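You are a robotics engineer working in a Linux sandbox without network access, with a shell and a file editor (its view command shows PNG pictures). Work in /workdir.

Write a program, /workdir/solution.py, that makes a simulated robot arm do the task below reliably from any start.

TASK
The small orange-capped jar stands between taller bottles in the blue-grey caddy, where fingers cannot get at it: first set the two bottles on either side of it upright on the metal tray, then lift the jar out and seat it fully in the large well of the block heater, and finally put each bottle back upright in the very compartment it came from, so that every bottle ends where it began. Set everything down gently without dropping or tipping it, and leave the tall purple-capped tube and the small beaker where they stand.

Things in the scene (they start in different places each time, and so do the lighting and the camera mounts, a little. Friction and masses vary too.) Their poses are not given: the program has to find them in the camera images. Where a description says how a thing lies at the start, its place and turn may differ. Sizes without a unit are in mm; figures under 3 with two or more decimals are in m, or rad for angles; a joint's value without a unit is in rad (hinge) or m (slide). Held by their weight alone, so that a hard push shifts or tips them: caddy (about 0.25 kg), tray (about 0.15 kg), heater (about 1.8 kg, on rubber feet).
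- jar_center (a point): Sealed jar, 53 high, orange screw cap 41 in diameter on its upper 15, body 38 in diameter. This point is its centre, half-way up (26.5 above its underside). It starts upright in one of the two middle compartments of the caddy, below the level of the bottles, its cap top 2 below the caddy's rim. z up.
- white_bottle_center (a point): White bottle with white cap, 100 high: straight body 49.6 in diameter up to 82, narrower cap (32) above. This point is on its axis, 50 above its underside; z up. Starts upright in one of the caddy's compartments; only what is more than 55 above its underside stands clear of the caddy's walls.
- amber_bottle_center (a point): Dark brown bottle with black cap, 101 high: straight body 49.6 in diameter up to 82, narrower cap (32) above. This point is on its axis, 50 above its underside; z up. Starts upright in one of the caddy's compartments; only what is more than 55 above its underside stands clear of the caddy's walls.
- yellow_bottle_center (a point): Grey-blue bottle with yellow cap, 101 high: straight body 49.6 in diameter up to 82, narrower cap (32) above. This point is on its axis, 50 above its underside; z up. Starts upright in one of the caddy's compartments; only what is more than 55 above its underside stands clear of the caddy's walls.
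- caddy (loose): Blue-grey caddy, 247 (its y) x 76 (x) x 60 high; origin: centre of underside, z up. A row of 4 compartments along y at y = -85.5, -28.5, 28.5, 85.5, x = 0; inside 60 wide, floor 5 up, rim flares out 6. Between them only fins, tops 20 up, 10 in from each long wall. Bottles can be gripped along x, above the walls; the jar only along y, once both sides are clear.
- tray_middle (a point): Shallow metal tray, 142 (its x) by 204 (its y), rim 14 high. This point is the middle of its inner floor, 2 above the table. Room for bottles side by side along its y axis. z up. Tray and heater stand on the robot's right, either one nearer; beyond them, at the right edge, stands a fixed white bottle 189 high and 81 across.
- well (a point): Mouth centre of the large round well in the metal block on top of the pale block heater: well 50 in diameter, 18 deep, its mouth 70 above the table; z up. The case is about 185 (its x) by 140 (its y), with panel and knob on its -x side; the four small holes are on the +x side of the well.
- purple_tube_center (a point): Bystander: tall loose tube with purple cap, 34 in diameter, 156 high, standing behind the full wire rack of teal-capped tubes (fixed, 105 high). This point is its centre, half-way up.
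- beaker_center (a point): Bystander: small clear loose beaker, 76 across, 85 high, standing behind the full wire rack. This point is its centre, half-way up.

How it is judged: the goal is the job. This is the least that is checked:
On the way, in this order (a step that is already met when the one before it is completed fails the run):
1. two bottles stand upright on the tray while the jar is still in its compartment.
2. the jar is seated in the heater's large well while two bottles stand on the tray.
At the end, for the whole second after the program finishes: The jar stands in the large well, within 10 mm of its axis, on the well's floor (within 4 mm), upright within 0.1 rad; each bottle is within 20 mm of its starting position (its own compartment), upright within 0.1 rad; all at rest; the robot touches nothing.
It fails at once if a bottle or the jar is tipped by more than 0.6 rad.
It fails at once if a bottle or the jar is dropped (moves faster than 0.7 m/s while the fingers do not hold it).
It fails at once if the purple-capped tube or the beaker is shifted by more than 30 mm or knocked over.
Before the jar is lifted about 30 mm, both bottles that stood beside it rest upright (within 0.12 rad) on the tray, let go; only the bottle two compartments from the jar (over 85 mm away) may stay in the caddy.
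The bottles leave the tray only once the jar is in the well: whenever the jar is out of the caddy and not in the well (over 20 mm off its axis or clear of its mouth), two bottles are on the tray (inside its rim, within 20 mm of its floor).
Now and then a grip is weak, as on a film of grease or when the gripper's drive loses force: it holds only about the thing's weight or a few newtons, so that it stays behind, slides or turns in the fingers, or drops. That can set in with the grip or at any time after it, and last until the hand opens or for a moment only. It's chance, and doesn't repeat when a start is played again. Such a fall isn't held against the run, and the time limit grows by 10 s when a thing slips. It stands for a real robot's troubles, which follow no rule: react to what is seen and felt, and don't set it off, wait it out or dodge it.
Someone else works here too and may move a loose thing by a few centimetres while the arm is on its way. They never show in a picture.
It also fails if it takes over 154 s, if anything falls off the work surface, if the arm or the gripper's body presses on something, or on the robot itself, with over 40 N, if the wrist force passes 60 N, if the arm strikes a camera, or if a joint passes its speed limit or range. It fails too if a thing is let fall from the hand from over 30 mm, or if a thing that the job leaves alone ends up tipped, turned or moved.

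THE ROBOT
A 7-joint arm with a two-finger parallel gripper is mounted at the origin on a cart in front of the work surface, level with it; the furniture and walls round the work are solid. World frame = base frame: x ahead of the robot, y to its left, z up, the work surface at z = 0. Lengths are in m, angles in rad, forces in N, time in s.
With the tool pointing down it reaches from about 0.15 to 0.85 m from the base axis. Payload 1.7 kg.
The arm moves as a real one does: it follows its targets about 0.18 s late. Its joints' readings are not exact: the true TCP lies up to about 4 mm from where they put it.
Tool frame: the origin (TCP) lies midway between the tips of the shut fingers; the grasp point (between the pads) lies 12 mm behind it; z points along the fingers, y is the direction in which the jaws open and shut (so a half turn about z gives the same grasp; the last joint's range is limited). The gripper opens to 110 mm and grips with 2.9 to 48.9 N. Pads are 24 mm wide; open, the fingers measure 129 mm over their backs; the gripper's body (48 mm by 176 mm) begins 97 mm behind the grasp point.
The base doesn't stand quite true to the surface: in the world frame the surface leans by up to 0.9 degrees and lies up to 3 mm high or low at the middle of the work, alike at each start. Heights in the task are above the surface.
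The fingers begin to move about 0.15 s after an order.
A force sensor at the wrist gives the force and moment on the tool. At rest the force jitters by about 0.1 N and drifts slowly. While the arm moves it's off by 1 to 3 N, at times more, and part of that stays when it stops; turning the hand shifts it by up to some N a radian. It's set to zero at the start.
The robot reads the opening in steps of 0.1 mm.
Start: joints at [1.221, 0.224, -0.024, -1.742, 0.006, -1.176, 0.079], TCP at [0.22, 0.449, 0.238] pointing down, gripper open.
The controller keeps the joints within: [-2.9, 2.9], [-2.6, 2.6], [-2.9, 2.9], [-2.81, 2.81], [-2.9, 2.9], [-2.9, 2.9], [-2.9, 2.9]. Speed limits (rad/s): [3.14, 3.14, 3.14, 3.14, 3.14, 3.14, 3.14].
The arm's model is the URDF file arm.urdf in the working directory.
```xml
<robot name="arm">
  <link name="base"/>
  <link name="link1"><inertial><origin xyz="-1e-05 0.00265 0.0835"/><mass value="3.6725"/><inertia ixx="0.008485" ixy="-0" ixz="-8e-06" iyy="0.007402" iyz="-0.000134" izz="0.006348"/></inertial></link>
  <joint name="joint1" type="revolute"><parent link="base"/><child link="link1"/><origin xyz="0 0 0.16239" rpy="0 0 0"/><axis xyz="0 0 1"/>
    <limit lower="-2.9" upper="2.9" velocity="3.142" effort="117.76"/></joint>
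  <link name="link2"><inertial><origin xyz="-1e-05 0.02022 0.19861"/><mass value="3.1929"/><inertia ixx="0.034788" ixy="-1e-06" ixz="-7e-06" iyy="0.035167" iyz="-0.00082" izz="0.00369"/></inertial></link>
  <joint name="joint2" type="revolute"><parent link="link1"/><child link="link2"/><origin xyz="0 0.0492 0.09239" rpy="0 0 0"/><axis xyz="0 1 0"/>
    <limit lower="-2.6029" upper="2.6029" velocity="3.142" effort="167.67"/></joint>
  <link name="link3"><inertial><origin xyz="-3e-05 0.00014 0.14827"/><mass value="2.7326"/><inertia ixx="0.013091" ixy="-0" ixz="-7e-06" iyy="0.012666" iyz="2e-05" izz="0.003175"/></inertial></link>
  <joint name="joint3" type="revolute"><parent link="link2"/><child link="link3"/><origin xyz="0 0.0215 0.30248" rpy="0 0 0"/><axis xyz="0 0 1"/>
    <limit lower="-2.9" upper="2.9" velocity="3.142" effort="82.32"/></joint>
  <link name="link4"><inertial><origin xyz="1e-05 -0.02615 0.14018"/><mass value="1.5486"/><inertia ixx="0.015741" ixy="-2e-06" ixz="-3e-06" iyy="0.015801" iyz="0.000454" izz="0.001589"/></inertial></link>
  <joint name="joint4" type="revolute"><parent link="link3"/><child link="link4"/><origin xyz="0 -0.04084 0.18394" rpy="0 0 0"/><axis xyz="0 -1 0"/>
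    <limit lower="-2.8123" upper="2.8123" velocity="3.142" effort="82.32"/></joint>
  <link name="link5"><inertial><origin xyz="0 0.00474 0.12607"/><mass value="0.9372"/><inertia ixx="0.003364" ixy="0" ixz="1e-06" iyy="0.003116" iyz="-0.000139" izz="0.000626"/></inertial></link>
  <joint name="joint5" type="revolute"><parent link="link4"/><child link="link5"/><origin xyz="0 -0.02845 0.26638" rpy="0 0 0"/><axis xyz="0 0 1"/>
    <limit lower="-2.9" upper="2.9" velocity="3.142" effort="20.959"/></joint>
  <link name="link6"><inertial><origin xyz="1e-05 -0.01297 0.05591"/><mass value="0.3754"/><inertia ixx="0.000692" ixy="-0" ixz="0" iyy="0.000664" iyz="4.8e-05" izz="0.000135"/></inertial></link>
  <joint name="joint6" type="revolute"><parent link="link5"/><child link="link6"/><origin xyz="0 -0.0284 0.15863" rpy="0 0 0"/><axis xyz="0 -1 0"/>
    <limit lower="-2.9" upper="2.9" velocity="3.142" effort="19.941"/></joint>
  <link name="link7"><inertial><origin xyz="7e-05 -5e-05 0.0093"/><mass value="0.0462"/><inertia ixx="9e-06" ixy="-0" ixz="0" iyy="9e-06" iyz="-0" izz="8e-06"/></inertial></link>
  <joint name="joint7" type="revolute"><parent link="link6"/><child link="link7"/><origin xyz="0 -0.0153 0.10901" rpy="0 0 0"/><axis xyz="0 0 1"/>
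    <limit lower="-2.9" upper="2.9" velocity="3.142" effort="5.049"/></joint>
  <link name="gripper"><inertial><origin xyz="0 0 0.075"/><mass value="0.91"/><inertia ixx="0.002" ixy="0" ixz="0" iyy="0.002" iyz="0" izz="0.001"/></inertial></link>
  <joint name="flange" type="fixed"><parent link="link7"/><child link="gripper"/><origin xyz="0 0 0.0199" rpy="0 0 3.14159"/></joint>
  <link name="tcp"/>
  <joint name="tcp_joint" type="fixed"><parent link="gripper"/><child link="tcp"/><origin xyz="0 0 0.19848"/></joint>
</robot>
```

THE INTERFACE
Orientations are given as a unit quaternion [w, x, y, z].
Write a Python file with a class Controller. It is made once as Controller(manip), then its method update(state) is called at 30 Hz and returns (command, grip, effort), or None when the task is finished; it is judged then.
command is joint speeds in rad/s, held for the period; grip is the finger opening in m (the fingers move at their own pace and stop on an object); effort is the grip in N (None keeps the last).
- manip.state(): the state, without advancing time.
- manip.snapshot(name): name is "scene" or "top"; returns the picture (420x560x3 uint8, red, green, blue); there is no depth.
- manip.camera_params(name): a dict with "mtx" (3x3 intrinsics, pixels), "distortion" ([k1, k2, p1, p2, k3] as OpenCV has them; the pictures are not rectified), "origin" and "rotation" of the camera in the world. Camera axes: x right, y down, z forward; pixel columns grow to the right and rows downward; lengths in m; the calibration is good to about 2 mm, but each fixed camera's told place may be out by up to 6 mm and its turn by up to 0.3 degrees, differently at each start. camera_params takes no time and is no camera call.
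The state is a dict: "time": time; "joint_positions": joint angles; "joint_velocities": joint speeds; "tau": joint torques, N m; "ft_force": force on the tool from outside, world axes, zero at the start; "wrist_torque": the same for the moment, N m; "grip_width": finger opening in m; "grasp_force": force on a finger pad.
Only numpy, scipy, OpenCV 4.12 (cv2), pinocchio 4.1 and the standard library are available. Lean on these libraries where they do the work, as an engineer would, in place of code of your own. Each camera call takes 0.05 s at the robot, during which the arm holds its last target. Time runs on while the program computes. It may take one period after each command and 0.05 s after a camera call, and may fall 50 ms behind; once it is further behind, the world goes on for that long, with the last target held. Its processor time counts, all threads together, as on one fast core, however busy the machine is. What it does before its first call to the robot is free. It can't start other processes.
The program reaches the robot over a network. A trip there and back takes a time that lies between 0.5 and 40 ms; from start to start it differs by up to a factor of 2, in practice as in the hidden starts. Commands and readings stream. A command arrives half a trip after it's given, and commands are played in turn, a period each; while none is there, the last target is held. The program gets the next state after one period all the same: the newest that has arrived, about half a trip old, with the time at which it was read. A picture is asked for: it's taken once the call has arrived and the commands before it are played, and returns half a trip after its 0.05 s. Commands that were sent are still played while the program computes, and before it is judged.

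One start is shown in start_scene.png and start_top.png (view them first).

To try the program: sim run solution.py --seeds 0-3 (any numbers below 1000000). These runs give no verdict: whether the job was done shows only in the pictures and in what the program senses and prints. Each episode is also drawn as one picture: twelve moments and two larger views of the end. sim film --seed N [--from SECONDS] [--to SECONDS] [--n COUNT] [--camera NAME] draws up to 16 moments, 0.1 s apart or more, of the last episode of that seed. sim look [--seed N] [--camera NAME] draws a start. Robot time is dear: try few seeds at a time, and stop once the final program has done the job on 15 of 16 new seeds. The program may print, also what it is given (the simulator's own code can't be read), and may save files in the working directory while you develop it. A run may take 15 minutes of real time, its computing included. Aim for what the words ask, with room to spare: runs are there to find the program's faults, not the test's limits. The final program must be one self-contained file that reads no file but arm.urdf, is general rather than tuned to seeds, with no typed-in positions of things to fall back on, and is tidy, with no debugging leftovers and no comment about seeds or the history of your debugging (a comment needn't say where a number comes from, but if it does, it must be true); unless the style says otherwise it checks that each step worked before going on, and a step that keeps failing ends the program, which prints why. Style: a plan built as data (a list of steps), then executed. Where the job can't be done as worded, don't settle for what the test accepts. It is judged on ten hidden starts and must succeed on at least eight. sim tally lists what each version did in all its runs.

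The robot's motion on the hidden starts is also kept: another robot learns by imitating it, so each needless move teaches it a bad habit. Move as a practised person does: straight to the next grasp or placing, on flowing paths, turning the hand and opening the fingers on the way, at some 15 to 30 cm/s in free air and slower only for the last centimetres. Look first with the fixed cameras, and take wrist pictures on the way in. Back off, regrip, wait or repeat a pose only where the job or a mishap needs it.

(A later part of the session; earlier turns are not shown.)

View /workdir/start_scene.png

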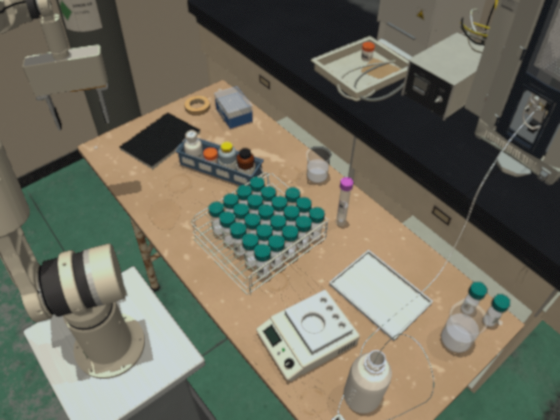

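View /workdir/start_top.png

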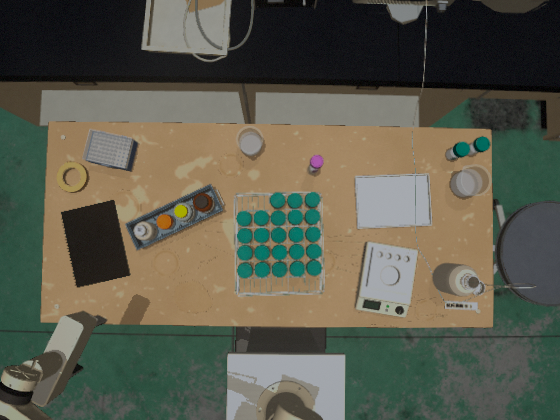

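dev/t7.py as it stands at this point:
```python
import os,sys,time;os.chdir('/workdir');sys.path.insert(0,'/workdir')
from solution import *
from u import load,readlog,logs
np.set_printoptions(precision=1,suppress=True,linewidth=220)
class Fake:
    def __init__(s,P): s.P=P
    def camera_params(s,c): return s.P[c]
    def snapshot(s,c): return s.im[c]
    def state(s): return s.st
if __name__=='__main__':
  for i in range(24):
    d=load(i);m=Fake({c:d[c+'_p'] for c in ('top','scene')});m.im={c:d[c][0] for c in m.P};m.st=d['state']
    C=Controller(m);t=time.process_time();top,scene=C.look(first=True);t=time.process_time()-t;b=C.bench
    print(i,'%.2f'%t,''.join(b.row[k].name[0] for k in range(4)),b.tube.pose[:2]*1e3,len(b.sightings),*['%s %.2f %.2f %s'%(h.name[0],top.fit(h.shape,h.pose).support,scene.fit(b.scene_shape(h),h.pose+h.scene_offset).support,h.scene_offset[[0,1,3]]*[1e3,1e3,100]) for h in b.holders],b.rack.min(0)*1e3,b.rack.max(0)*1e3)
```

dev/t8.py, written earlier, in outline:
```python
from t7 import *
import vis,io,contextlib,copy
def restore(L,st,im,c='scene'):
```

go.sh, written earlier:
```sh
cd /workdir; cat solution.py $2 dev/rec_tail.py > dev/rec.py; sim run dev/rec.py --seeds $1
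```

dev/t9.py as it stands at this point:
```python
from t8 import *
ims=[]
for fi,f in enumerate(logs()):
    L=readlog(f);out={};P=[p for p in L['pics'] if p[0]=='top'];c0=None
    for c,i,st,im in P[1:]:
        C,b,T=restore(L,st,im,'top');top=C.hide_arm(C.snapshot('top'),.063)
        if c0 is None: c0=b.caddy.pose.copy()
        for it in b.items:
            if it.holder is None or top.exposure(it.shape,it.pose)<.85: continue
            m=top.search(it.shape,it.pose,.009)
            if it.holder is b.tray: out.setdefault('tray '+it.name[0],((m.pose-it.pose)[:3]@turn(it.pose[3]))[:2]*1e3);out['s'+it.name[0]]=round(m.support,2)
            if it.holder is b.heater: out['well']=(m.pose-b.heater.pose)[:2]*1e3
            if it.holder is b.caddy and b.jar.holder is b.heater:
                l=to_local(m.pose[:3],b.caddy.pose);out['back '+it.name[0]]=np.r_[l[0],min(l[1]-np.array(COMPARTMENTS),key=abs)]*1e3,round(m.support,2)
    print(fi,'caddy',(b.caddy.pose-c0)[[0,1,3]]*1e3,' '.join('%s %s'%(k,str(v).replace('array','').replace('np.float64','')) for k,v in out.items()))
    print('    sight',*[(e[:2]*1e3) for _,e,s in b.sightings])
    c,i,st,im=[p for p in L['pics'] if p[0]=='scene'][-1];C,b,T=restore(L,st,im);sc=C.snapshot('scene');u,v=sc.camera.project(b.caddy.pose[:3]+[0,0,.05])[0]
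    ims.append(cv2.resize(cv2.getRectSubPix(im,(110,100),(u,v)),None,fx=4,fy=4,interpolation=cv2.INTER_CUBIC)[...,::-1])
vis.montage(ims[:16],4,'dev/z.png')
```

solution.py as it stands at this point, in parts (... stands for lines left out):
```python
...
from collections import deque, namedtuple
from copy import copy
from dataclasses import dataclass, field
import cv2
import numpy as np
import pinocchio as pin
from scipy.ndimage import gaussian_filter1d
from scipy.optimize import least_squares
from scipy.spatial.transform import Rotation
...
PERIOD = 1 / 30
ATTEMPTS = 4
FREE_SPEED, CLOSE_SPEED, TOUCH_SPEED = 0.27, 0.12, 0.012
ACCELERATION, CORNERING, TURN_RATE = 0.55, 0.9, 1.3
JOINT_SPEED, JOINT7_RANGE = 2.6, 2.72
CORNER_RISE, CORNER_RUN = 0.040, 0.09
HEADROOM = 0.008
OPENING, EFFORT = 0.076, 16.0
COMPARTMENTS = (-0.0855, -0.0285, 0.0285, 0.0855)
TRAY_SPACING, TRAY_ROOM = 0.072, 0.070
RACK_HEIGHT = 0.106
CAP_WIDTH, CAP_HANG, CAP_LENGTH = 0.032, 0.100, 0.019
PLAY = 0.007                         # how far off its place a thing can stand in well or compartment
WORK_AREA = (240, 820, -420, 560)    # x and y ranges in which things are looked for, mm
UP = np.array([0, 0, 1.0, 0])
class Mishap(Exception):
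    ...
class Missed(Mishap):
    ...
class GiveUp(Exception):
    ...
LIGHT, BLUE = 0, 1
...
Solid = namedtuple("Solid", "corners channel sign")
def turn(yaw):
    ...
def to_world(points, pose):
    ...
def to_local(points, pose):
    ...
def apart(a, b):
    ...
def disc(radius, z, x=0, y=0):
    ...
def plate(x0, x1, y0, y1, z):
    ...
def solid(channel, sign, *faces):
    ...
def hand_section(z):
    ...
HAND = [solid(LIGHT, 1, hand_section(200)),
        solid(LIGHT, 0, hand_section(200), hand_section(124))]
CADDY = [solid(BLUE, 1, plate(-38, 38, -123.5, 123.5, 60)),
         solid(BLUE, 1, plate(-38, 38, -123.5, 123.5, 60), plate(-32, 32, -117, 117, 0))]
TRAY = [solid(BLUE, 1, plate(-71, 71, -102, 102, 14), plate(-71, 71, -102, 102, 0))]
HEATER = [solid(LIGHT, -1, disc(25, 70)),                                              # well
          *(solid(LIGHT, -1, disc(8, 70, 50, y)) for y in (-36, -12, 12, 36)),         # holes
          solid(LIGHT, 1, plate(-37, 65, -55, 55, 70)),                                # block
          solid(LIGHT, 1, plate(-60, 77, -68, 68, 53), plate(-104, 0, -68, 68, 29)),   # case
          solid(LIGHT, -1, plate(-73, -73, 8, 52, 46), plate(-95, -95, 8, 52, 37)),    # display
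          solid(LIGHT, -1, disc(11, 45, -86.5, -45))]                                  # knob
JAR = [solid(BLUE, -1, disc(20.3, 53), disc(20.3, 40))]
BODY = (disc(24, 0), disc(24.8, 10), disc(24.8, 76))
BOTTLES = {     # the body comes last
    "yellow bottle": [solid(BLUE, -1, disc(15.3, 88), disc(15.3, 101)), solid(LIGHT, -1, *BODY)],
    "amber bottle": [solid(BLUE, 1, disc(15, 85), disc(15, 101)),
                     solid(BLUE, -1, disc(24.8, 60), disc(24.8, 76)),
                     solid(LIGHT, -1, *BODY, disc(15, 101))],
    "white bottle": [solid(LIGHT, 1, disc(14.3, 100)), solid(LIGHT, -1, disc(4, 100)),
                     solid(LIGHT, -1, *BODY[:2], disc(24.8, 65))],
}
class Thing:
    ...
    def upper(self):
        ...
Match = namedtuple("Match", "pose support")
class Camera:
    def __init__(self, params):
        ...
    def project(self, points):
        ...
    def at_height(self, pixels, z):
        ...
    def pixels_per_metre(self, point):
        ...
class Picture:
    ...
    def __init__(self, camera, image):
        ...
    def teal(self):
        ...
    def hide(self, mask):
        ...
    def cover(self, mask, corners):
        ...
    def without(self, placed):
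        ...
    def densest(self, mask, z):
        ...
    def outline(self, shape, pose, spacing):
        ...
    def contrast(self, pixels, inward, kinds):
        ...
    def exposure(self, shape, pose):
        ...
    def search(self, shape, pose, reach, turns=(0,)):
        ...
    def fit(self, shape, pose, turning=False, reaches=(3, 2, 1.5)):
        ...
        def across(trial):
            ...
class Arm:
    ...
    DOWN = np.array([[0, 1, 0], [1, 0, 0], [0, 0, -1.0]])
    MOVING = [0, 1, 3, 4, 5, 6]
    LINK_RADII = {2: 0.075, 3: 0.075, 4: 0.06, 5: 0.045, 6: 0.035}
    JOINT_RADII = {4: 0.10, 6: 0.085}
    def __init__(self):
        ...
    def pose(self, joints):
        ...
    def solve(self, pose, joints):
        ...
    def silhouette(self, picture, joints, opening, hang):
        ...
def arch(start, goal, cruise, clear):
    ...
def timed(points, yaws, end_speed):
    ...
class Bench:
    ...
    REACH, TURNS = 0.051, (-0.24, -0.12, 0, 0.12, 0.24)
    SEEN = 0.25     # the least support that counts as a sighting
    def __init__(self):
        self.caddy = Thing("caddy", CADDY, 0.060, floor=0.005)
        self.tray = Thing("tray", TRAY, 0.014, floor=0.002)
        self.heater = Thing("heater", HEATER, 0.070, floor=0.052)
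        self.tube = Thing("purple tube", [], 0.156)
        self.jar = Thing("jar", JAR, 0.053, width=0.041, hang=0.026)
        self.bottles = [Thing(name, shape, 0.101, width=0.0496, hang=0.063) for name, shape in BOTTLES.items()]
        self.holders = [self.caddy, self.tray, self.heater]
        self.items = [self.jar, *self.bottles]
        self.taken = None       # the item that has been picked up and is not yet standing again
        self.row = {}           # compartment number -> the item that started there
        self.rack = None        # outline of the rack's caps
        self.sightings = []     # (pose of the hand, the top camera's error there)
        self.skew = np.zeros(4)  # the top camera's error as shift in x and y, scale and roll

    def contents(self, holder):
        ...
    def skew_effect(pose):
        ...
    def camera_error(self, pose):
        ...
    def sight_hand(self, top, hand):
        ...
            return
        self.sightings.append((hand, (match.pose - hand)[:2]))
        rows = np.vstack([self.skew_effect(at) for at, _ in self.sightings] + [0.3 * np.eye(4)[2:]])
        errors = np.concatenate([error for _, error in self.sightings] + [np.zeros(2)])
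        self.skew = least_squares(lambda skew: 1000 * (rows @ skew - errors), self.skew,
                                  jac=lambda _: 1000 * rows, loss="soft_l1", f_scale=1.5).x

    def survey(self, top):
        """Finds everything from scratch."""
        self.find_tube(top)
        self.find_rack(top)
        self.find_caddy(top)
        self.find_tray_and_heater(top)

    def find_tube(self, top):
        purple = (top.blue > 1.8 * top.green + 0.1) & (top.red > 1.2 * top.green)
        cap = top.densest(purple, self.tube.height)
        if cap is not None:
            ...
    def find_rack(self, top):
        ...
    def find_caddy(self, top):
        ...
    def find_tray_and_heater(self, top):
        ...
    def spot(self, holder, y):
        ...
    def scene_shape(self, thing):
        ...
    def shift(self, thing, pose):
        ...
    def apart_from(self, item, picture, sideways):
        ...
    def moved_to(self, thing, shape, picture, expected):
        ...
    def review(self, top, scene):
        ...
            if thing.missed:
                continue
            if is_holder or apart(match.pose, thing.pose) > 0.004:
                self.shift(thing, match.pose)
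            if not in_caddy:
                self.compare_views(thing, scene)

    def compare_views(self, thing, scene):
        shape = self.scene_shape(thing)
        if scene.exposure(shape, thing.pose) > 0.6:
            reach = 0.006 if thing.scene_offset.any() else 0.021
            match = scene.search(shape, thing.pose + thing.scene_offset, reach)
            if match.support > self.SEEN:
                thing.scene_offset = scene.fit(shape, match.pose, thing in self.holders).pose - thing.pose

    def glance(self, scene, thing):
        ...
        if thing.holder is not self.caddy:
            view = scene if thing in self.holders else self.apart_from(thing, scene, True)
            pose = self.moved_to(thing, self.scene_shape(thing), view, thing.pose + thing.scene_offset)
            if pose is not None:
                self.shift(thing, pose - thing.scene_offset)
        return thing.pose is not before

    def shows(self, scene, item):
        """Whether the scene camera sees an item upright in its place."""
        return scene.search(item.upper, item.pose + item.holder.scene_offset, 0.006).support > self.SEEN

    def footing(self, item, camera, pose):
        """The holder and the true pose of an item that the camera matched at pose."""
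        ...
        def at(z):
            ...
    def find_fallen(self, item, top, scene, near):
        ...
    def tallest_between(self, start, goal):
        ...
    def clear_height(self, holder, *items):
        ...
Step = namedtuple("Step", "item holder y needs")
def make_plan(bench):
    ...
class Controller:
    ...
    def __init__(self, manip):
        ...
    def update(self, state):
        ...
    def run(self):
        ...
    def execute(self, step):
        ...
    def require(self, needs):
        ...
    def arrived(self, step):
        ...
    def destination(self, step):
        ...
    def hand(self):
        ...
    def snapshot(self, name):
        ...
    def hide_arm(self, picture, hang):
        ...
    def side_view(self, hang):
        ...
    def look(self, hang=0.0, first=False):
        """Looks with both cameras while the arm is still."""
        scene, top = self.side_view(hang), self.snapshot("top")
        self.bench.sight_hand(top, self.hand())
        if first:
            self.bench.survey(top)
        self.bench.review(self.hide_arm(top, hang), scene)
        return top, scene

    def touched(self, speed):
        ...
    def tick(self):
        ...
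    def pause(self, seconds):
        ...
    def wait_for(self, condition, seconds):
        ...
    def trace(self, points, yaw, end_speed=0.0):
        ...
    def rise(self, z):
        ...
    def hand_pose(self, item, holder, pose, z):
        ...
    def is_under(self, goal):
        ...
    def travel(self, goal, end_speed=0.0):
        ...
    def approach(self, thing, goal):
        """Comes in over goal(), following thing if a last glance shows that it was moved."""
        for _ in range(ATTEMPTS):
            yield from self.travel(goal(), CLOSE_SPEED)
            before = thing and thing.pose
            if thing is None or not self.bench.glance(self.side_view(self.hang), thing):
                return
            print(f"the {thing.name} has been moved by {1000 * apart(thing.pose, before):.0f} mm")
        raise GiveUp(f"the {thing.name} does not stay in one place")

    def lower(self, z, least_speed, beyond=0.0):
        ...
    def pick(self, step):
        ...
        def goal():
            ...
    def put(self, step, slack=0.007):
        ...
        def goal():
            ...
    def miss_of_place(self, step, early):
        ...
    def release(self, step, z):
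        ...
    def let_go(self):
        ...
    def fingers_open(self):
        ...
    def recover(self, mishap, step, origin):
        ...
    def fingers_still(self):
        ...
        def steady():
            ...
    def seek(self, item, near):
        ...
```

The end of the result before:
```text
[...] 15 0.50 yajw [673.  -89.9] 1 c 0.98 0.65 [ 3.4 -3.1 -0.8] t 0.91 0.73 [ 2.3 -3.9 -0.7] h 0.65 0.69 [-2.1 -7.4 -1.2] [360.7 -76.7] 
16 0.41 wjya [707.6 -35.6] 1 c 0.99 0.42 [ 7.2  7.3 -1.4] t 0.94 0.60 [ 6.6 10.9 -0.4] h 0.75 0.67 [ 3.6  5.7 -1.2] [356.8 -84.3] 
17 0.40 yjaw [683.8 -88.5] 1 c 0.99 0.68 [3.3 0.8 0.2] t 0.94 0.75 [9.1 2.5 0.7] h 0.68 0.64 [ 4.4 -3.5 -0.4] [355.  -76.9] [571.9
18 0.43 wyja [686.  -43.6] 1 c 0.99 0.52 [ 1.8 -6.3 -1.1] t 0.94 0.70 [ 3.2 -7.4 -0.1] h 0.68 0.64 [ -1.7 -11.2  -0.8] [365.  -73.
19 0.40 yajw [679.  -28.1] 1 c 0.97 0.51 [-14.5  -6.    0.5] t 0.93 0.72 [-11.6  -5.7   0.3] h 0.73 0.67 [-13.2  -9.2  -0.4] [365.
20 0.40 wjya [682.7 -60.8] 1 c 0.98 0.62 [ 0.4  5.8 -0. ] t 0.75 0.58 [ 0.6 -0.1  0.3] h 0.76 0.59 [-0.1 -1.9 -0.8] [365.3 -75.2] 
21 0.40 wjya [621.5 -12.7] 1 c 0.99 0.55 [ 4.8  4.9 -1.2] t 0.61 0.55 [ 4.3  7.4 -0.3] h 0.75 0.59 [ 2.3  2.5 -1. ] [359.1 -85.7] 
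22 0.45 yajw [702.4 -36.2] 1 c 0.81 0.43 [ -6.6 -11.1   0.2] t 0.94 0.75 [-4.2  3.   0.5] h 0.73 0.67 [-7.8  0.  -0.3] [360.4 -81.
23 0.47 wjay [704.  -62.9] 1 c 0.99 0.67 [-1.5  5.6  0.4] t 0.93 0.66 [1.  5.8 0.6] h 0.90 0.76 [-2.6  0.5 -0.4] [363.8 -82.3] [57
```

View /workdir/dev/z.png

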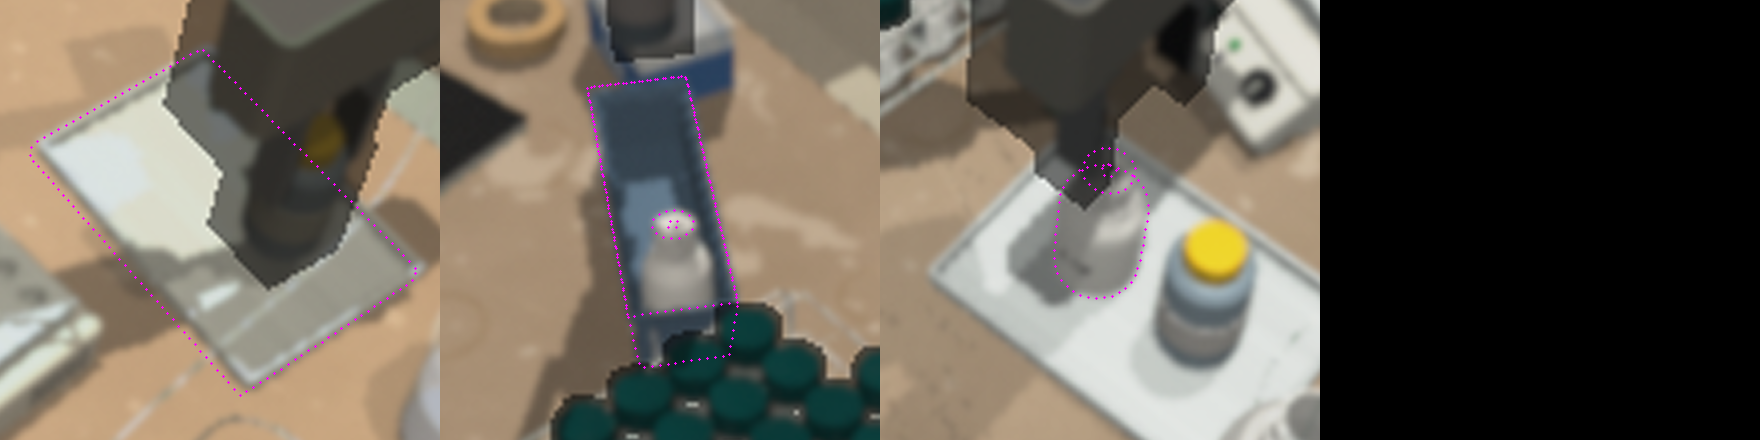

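```bash
cd /workdir; python3 - <<'E'
s=open('solution.py').read()
def rep(a,b):
    global s
    assert s.count(a)==1,(s.count(a),a); s=s.replace(a,b)
def block(a,b,new):
    global s
    i=s.index(a);j=s.index(b,i) if b else len(s); s=s[:i]+new+s[j:]
rep("self.holders = [self.caddy, self.tray, self.heater]","self.holders = [self.heater, self.tray, self.caddy]")
rep('''    def survey(self, top):
        """Finds everything from scratch."""
''','''    def survey(self, top, scene):
        """Finds everything from scratch."""
''')
rep('''        self.find_tray_and_heater(top)

''','''        self.find_tray_and_heater(top)
        for thing in (self.tray, self.heater):
            self.compare_views(thing, scene, 0.024)
        self.caddy.scene_offset = (self.tray.scene_offset + self.heater.scene_offset) / 2

''')
rep("self.bench.survey(top)","self.bench.survey(top, scene)")
rep("""    def compare_views(self, thing, scene):
""","""    def compare_views(self, thing, scene, reach=0.006):
""")
rep("""            reach = 0.006 if thing.scene_offset.any() else 0.021
""","")
rep('''    def shows(''','''    def recheck_caddy(self, top):
        """The side view can mistake the caddy's place along its length, so the top view decides."""
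        match = top.search(CADDY, self.caddy.pose, self.REACH, self.TURNS)
        if match.support > 0.6:
            self.caddy.scene_offset = self.caddy.scene_offset + self.caddy.pose - match.pose
            self.shift(self.caddy, match.pose)

    def shows(''')
rep('''            print(f"the {thing.name} has been moved''','''            if self.bench.caddy in (thing, thing.holder):
                self.bench.recheck_caddy(self.hide_arm(self.snapshot("top"), self.hang))
            print(f"the {thing.name} has been moved''')
open('solution.py','w').write(s)
E
cd dev; OMP_NUM_THREADS=1 python3 t7.py | sed 's/.* h /h /' | cut -c1-120 | tail -4; sh go.sh 13,11,22,16,17,18,19,20; sed -i 's/^for fi,f in enumerate(logs()):/for fi,f in enumerate(logs()):/; s/m=top.search(it.shape,it.pose,.009)/m=top.search(it.upper if it.holder is b.caddy else it.shape,it.pose,.009)/; s/for _,e,s in b.sightings/for _,e in b.sightings/' t9.py;  OMP_NUM_THREADS=1 python3 t9.py | grep -v sight
```

View /workdir/dev/z.png

```text
h 0.76 0.61 [-0.1 -1.9 -0.8] t 0.75 0.49 [ 0.6 -0.1  0.3] c 0.98 0.62 [ 0.4  5.8 -0.1] [365.3 -75.2] [581.  139.4]
h 0.75 0.60 [ 2.3  2.5 -1. ] t 0.61 0.55 [ 4.3  7.5 -0.3] c 0.99 0.54 [ 4.9  5.  -1.2] [359.1 -85.7] [576.1 127.4]
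h 0.73 0.66 [-7.8  0.  -0.3] t 0.94 0.75 [-4.2  3.   0.4] c 0.81 0.42 [ -6.7 -11.2   0.1] [360.4 -81.8] [576.3 131.1]
h 0.90 0.75 [-2.6  0.4 -0.4] t 0.93 0.66 [1.  5.8 0.6] c 0.99 0.66 [-1.5  5.5  0.5] [363.8 -82.3] [578.4 130.5]
seed 13: ran (49.47 s, 1.44 s of it while the program computed)
  peaks (forces smoothed over 0.04 s; joint_speed as a share of its limit): {'wrist_N': 15.87, 'joint_speed': 0.56}; upsets: ['tray was moved 32 mm at 6.1 s']
  printed:
    log /workdir/dev/log/1799221396_2776.pkl
    the tray has been moved by 32 mm
    done
seed 11: ran (50.6 s, 1.26 s of it while the program computed)
  peaks (forces smoothed over 0.04 s; joint_speed as a share of its limit): {'wrist_N': 9.11, 'joint_speed': 0.25}
  printed:
    log /workdir/dev/log/1799221397_2775.pkl
    done
seed 22: ran (48.08 s, 2.2 s of it while the program computed)
  peaks (forces smoothed over 0.04 s; joint_speed as a share of its limit): {'wrist_N': 25.49, 'joint_speed': 0.54}
  printed:
    log /workdir/dev/log/1799221398_2778.pkl
    white bottle: it met something 48 mm above its place
    the caddy has been moved by 10 mm
    white bottle: it met something 39 mm above its place
    white bottle: it is not between the fingers
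    stopped: the white bottle fell and is not to be seen standing upright
seed 16: ran (49.38 s, 1.27 s of it while the program computed)
  peaks (forces smoothed over 0.04 s; joint_speed as a share of its limit): {'wrist_N': 8.64, 'joint_speed': 0.29}; upsets: ['tray was moved 20 mm at 6.7 s']
  printed:
    log /workdir/dev/log/1799221398_2777.pkl
    the tray has been moved by 19 mm
    done
seed 17: ran (49.54 s, 1.26 s of it while the program computed)
  peaks (forces smoothed over 0.04 s; joint_speed as a share of its limit): {'wrist_N': 11.9, 'joint_speed': 0.25}
  printed:
    log /workdir/dev/log/1799221493_2807.pkl
    done
seed 18: ran (49.67 s, 1.21 s of it while the program computed)
  peaks (forces smoothed over 0.04 s; joint_speed as a share of its limit): {'wrist_N': 10.51, 'joint_speed': 0.5}; upsets: ['tray was moved 35 mm at 6.9 s']
  printed:
    log /workdir/dev/log/1799221505_2815.pkl
    the tray has been moved by 34 mm
    done
seed 19: ran (50.2 s, 1.36 s of it while the program computed)
  peaks (forces smoothed over 0.04 s; joint_speed as a share of its limit): {'wrist_N': 18.13, 'joint_speed': 0.31}
  printed:
    log /workdir/dev/log/1799221522_2823.pkl
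    done
seed 20: ran (49.6 s, 1.57 s of it while the program computed)
  peaks (forces smoothed over 0.04 s; joint_speed as a share of its limit): {'wrist_N': 18.9, 'joint_speed': 0.25}; upsets: ['tray was moved 26 mm at 6.2 s']
  printed:
    log /workdir/dev/log/1799221526_2831.pkl
    the tray has been moved by 25 mm
    done
seed 11 drawn, picture: /workdir/pics/film_54_11.png
seed 13 drawn, picture: /workdir/pics/film_54_13.png
seed 16 drawn, picture: /workdir/pics/film_54_16.png
seed 17 drawn, picture: /workdir/pics/film_54_17.png
seed 18 drawn, picture: /workdir/pics/film_54_18.png
seed 19 drawn, picture: /workdir/pics/film_54_19.png
seed 20 drawn, picture: /workdir/pics/film_54_20.png
seed 22 drawn, picture: /workdir/pics/film_54_22.png
8 run
0 caddy [ 0.  -0.  -0.5] tray y [ 0.9 -0.3] sy 0.89 tray w [1.2 1.5] sw 0.7 well [1.2 1.5] back a (([0. , 0.6]), (0.99)) back w (([-0.7,  0.9]), (0.76))
1 caddy [ 0.  -0.  -0.4] tray a [ 0.6 -0.5] sa 0.94 tray y [0.6 0.3] sy 0.89 back w (([-0.4,  2.1]), (0.64)) well [ 0.5 -2.5] back y (([-0.9, -0.3]), (1.0))
2 caddy [-0.   0.1 -0.3] tray w [ 0.6 -0.7] sw 0.69 tray y [1.  0.9] sy 0.95 back a (([0.3, 0.7]), (0.97)) well [ 0.9 -0.4] back y (([-1. ,  0.2]), (1.0))
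3 caddy [ 0.5 33.3 26.5] tray a [ 0.5 -0.4] sa 0.91 tray w [ 0.1 -0.3] sw 0.72 well [1.2 1.2] back y (([0.1, 1.3]), (1.0)) back w (([ 10. , -14.1]), (0.35))
4 caddy [ 0.   0.1 -0.5] tray y [0.1 0.6] sy 0.93 tray a [-0.3  1.4] sa 0.87 back w (([-0. ,  1.1]), (0.81)) well [0.7 1.3] back a (([-0.7, -0.3]), (0.97))
5 caddy [ 0.  -0.   0.4] tray y [ 1.8 -1.8] sy 0.97 tray a [ 0.8 -0.5] sa 0.95 well [0.7 1.6] back w (([-1. ,  2.9]), (0.84)) back a (([-0.1, -0.8]), (0.96))
6 caddy [-0.   0.  -0.2] tray a [ 1.1 -1.3] sa 0.93 tray w [1.3 0.9] sw 0.66 well [1.9 1.5] back y (([-0.2,  1.3]), (1.0)) back w (([-0.8,  0.3]), (0.89))
7 caddy [0.1 0.4 1.9] tray w [ 0.7 -0.3] sw 0.36 tray y [0.2 1.2] sy 0.7 well [1. 0.] back a (([-0.3,  0.8]), (1.0)) back y (([-1.2,  0.5]), (1.0))
```

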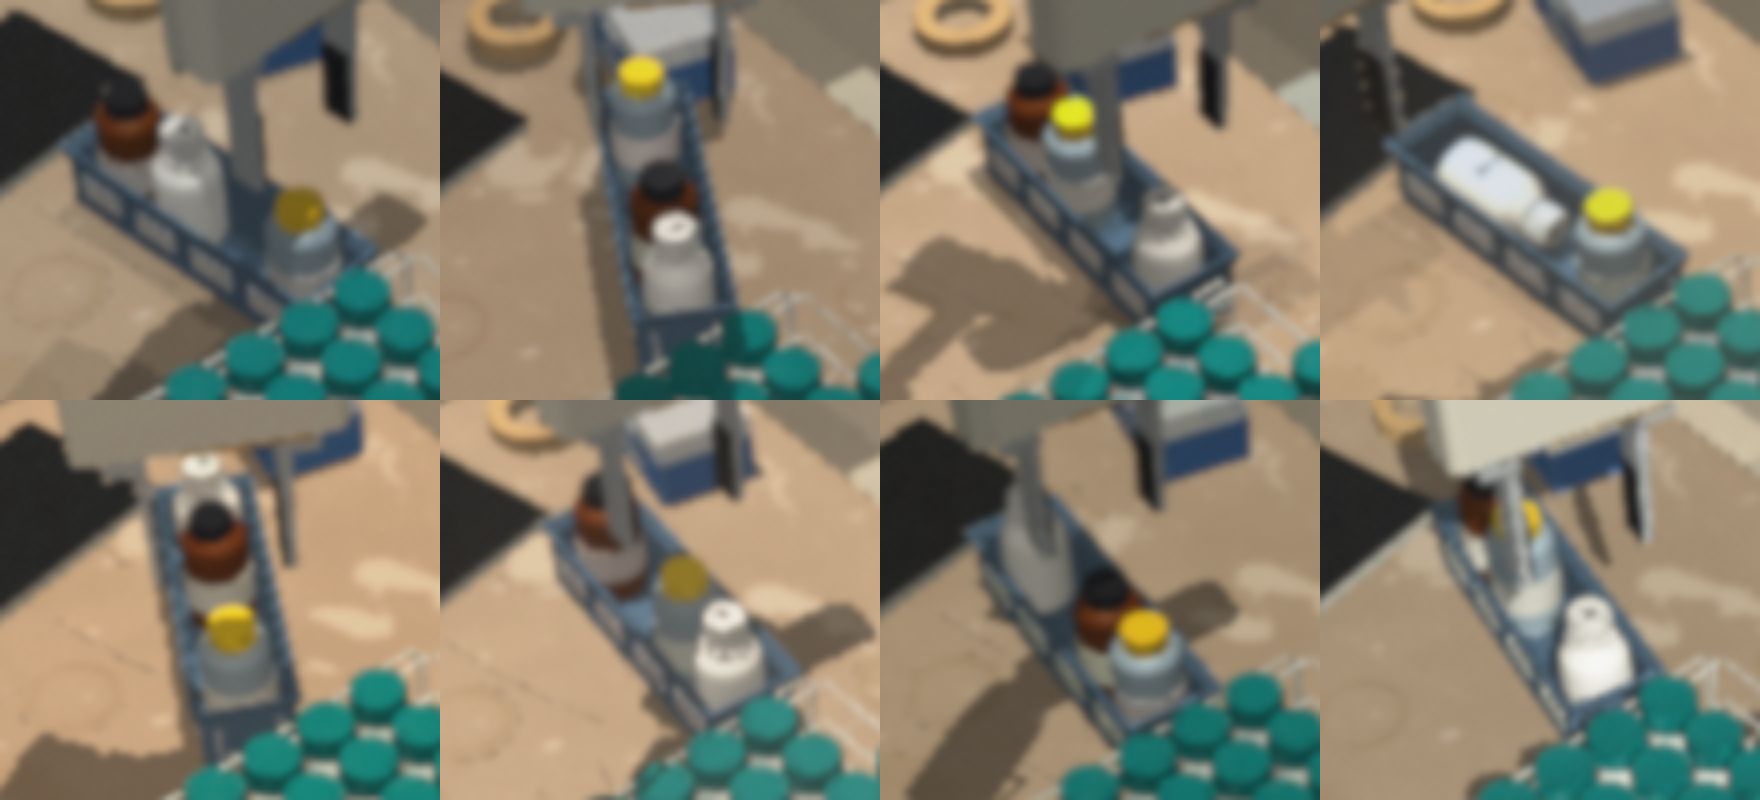

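```bash
cd /workdir/dev; cat > t14.py <<'E'
from t8 import *
L=readlog(logs()[3]);ims=[]
for c,i,st,im in L['pics']:
    B=st['bench']
    if B['caddy'][0] is None: continue
    print('%.1f'%st['time'],c,st['stack'][2:5],B['caddy'][0]*1e3,B['caddy'][2]*1e3,'w',B['white bottle'][0]*1e3,L['aim'][i]*1e3)
    if c=='top' and (len(ims)<2 or 27<st['time']<42):
        C,b,T=restore(L,st,im,'top');top=C.hide_arm(C.snapshot('top'),.06);ims.append(show(top,im,[(CADDY,b.caddy.pose)],(124,90),5))
vis.montage(ims[:9],3,'dev/z.png')
E
OMP_NUM_THREADS=1 python3 t14.py | cut -c1-220 | head -42
```

View /workdir/dev/z.png

```text
2.5 scene ['side_view', 'approach', 'pick'] [497.7 267.3   0.   88. ] [ -6.8 -11.1   0.    0.5] w [489.7 344.3   5.   88. ] [502.9 231.8 110.   88. ]
3.5 scene ['side_view', 'look', 'pick'] [497.7 267.3   0.   88. ] [ -6.8 -11.1   0.    0.5] w [489.7 344.3   5.   88. ] [502.9 231.8  68.   88. ]
3.6 top ['look', 'pick', 'execute'] [497.7 267.3   0.   88. ] [ -6.8 -11.1   0.    0.5] w [489.7 344.3   5.   88. ] [502.9 231.8  68.   88. ]
7.4 scene ['side_view', 'approach', 'put'] [497.7 267.3   0.   88. ] [ -6.8 -11.1   0.    0.5] w [489.7 344.3   5.   88. ] [ 431.6 -286.   103.   -39.7]
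8.7 scene ['side_view', 'look', 'release'] [497.7 267.3   0.   88. ] [ -6.8 -11.1   0.    0.5] w [489.7 344.3   5.   88. ] [ 431.6 -286.    67.   -39.7]
8.8 top ['look', 'release', 'put'] [497.7 267.3   0.   88. ] [ -6.8 -11.1   0.    0.5] w [489.7 344.3   5.   88. ] [ 431.6 -286.    67.   -39.7]
12.2 scene ['side_view', 'approach', 'pick'] [497.7 267.5   0.   88.1] [ -6.8 -11.1   0.    0.5] w [489.7 344.4   5.   88.1] [492.8 345.2 110.   88.1]
13.2 scene ['side_view', 'look', 'pick'] [497.7 267.5   0.   88.1] [ -6.8 -11.1   0.    0.5] w [489.7 344.4   5.   88.1] [492.8 345.2  68.   88.1]
13.3 top ['look', 'pick', 'execute'] [497.7 267.5   0.   88.1] [ -6.8 -11.1   0.    0.5] w [489.7 344.4   5.   88.1] [492.8 345.2  68.   88.1]
16.7 scene ['side_view', 'approach', 'put'] [497.7 267.5   0.   88.1] [ -6.8 -11.1   0.    0.5] w [489.7 344.4   5.   88.1] [ 434.3 -213.9  172.   -40.6]
18.6 scene ['side_view', 'look', 'release'] [497.7 267.5   0.   88.1] [ -6.8 -11.1   0.    0.5] w [489.7 344.4   5.   88.1] [ 434.3 -213.9   67.1  -40.6]
18.7 top ['look', 'release', 'put'] [497.7 267.5   0.   88.1] [ -6.8 -11.1   0.    0.5] w [489.7 344.4   5.   88.1] [ 434.3 -213.9   67.1  -40.6]
21.6 scene ['side_view', 'approach', 'pick'] [497.7 267.4   0.   87.9] [ -6.8 -11.1   0.    0.5] w [ 431.4 -213.5    4.1  -40.6] [  499.1   286.3   110.  -1482.9]
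22.9 scene ['side_view', 'look', 'pick'] [497.7 267.4   0.   87.9] [ -6.8 -11.1   0.    0.5] w [ 431.4 -213.5    4.1  -40.6] [  499.1   286.3    31.  -1482.9]
23.0 top ['look', 'pick', 'execute'] [497.7 267.4   0.   87.9] [ -6.8 -11.1   0.    0.5] w [ 431.4 -213.5    4.1  -40.6] [  499.1   286.3    31.  -1482.9]
26.6 scene ['side_view', 'approach', 'put'] [497.7 267.4   0.   87.9] [ -6.8 -11.1   0.    0.5] w [ 431.4 -213.6    4.1  -39.6] [ 648.  -264.7  122.   -39.6]
28.0 scene ['side_view', 'look', 'release'] [497.7 267.4   0.   87.9] [ -6.8 -11.1   0.    0.5] w [ 431.4 -213.6    4.1  -39.6] [ 648.  -264.7   80.5  -39.6]
28.1 top ['look', 'release', 'put'] [497.7 267.4   0.   87.9] [ -6.8 -11.1   0.    0.5] w [ 431.4 -213.6    4.1  -39.6] [ 648.  -264.7   80.5  -39.6]
29.8 scene ['side_view', 'approach', 'pick'] [497.7 267.4   0.   88.1] [ -6.8 -11.1   0.    0.5] w [ 431.4 -213.6    4.1  -39.6] [ 434.3 -213.9  109.1  -39.6]
30.9 scene ['side_view', 'look', 'pick'] [497.7 267.4   0.   88.1] [ -6.8 -11.1   0.    0.5] w [ 431.4 -213.6    4.1  -39.6] [ 434.3 -213.9   67.1  -39.6]
30.9 top ['look', 'pick', 'execute'] [497.7 267.4   0.   88.1] [ -6.8 -11.1   0.    0.5] w [ 431.4 -213.6    4.1  -39.6] [ 434.3 -213.9   67.1  -39.6]
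34.5 scene ['side_view', 'approach', 'put'] [497.7 267.3   0.   87.7] [ -6.8 -11.1   0.    0.5] w [ 431.4 -213.6    4.1  -39.6] [493.4 353.3 173.   87.7]
35.3 scene ['side_view', 'miss_of_place', 'put'] [497.7 267.3   0.   87.7] [ -6.8 -11.1   0.    0.5] w [ 431.4 -213.6    4.1  -39.6] [493.4 353.3 116.3  87.7]
36.2 scene ['side_view', 'approach', 'put'] [497.7 267.3   0.   87.7] [ -6.8 -11.1   0.    0.5] w [ 431.4 -213.6    4.1  -39.6] [493.4 353.9 177.   88.2]
36.3 top ['approach', 'put', 'execute'] [496.1 297.2   0.  120.5] [ -6.8 -11.1   0.    0.5] w [ 431.4 -213.6    4.1  -39.6] [493.4 353.9 177.   88.2]
36.6 scene ['side_view', 'approach', 'put'] [499.1 276.9   0.  107.6] [-9.8  9.2  0.  13.4] w [ 431.4 -213.6    4.1  -39.6] [493.1 362.7 173.  107.6]
37.5 scene ['side_view', 'miss_of_place', 'put'] [499.1 276.9   0.  107.6] [-9.8  9.2  0.  13.4] w [ 431.4 -213.6    4.1  -39.6] [493.1 362.7 108.2 107.6]
38.5 scene ['side_view', 'approach', 'put'] [499.1 276.9   0.  107.6] [-9.8  9.2  0.  13.4] w [ 431.4 -213.6    4.1  -39.6] [493.1 362.7 173.  107.6]
39.5 scene ['side_view', 'miss_of_place', 'put'] [499.1 276.9   0.  107.6] [-9.8  9.2  0.  13.4] w [ 431.4 -213.6    4.1  -39.6] [493.1 362.7  90.9 107.6]
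39.7 scene ['side_view', 'look', 'release'] [498.5 294.5   0.  113.2] [-9.8  9.2  0.  13.4] w [ 431.4 -213.6    4.1  -39.6] [493.1 362.7  90.9 107.6]
39.8 top ['look', 'release', 'put'] [498.5 294.5   0.  113.2] [-9.8  9.2  0.  13.4] w [ 431.4 -213.6    4.1  -39.6] [493.1 362.7  90.9 107.6]
40.8 scene ['side_view', 'look', 'pick'] [498.5 294.5   0.  113.2] [-9.8  9.2  0.  13.4] w [489.9 361.7   5.  113.2] [493.1 362.7  68.  107.6]
40.9 top ['look', 'pick', 'execute'] [498.5 294.5   0.  113.2] [-9.8  9.2  0.  13.4] w [489.9 361.7   5.  113.2] [493.1 362.7  68.  107.6]
44.4 scene ['side_view', 'look', 'seek'] [498.5 294.5   0.  113.2] [-9.8  9.2  0.  13.4] w [489.9 361.7   5.  113.2] [332.  244.2 230.  107.6]
44.5 top ['look', 'seek', 'recover'] [498.5 294.5   0.  113.2] [-9.8  9.2  0.  13.4] w [489.9 361.7   5.  113.2] [332.  244.2 230.  107.6]
45.1 scene ['side_view', 'look', 'seek'] [498.3 300.6   0.  114.7] [-9.4  8.1  0.  -1.6] w [489.6 367.8   5.  114.7] [332.  244.2 230.  107.6]
45.2 top ['look', 'seek', 'recover'] [498.3 300.6   0.  114.7] [-9.4  8.1  0.  -1.6] w [489.6 367.8   5.  114.7] [332.  244.2 230.  107.6]
45.8 scene ['side_view', 'look', 'seek'] [498.3 300.7   0.  114.4] [-8.4 -1.8  0.  -1.5] w [489.6 367.9   5.  114.4] [332.  244.2 230.  107.6]
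45.9 top ['look', 'seek', 'recover'] [498.3 300.7   0.  114.4] [-8.4 -1.8  0.  -1.5] w [489.6 367.9   5.  114.4] [332.  244.2 230.  107.6]
46.5 scene ['side_view', 'look', 'seek'] [498.3 300.6   0.  114.5] [-8.5 -1.3  0.  -1.8] w [489.6 367.8   5.  114.5] [332.  244.2 230.  107.6]
46.6 top ['look', 'seek', 'recover'] [498.3 300.6   0.  114.5] [-8.5 -1.3  0.  -1.8] w [489.6 367.8   5.  114.5] [332.  244.2 230.  107.6]
```

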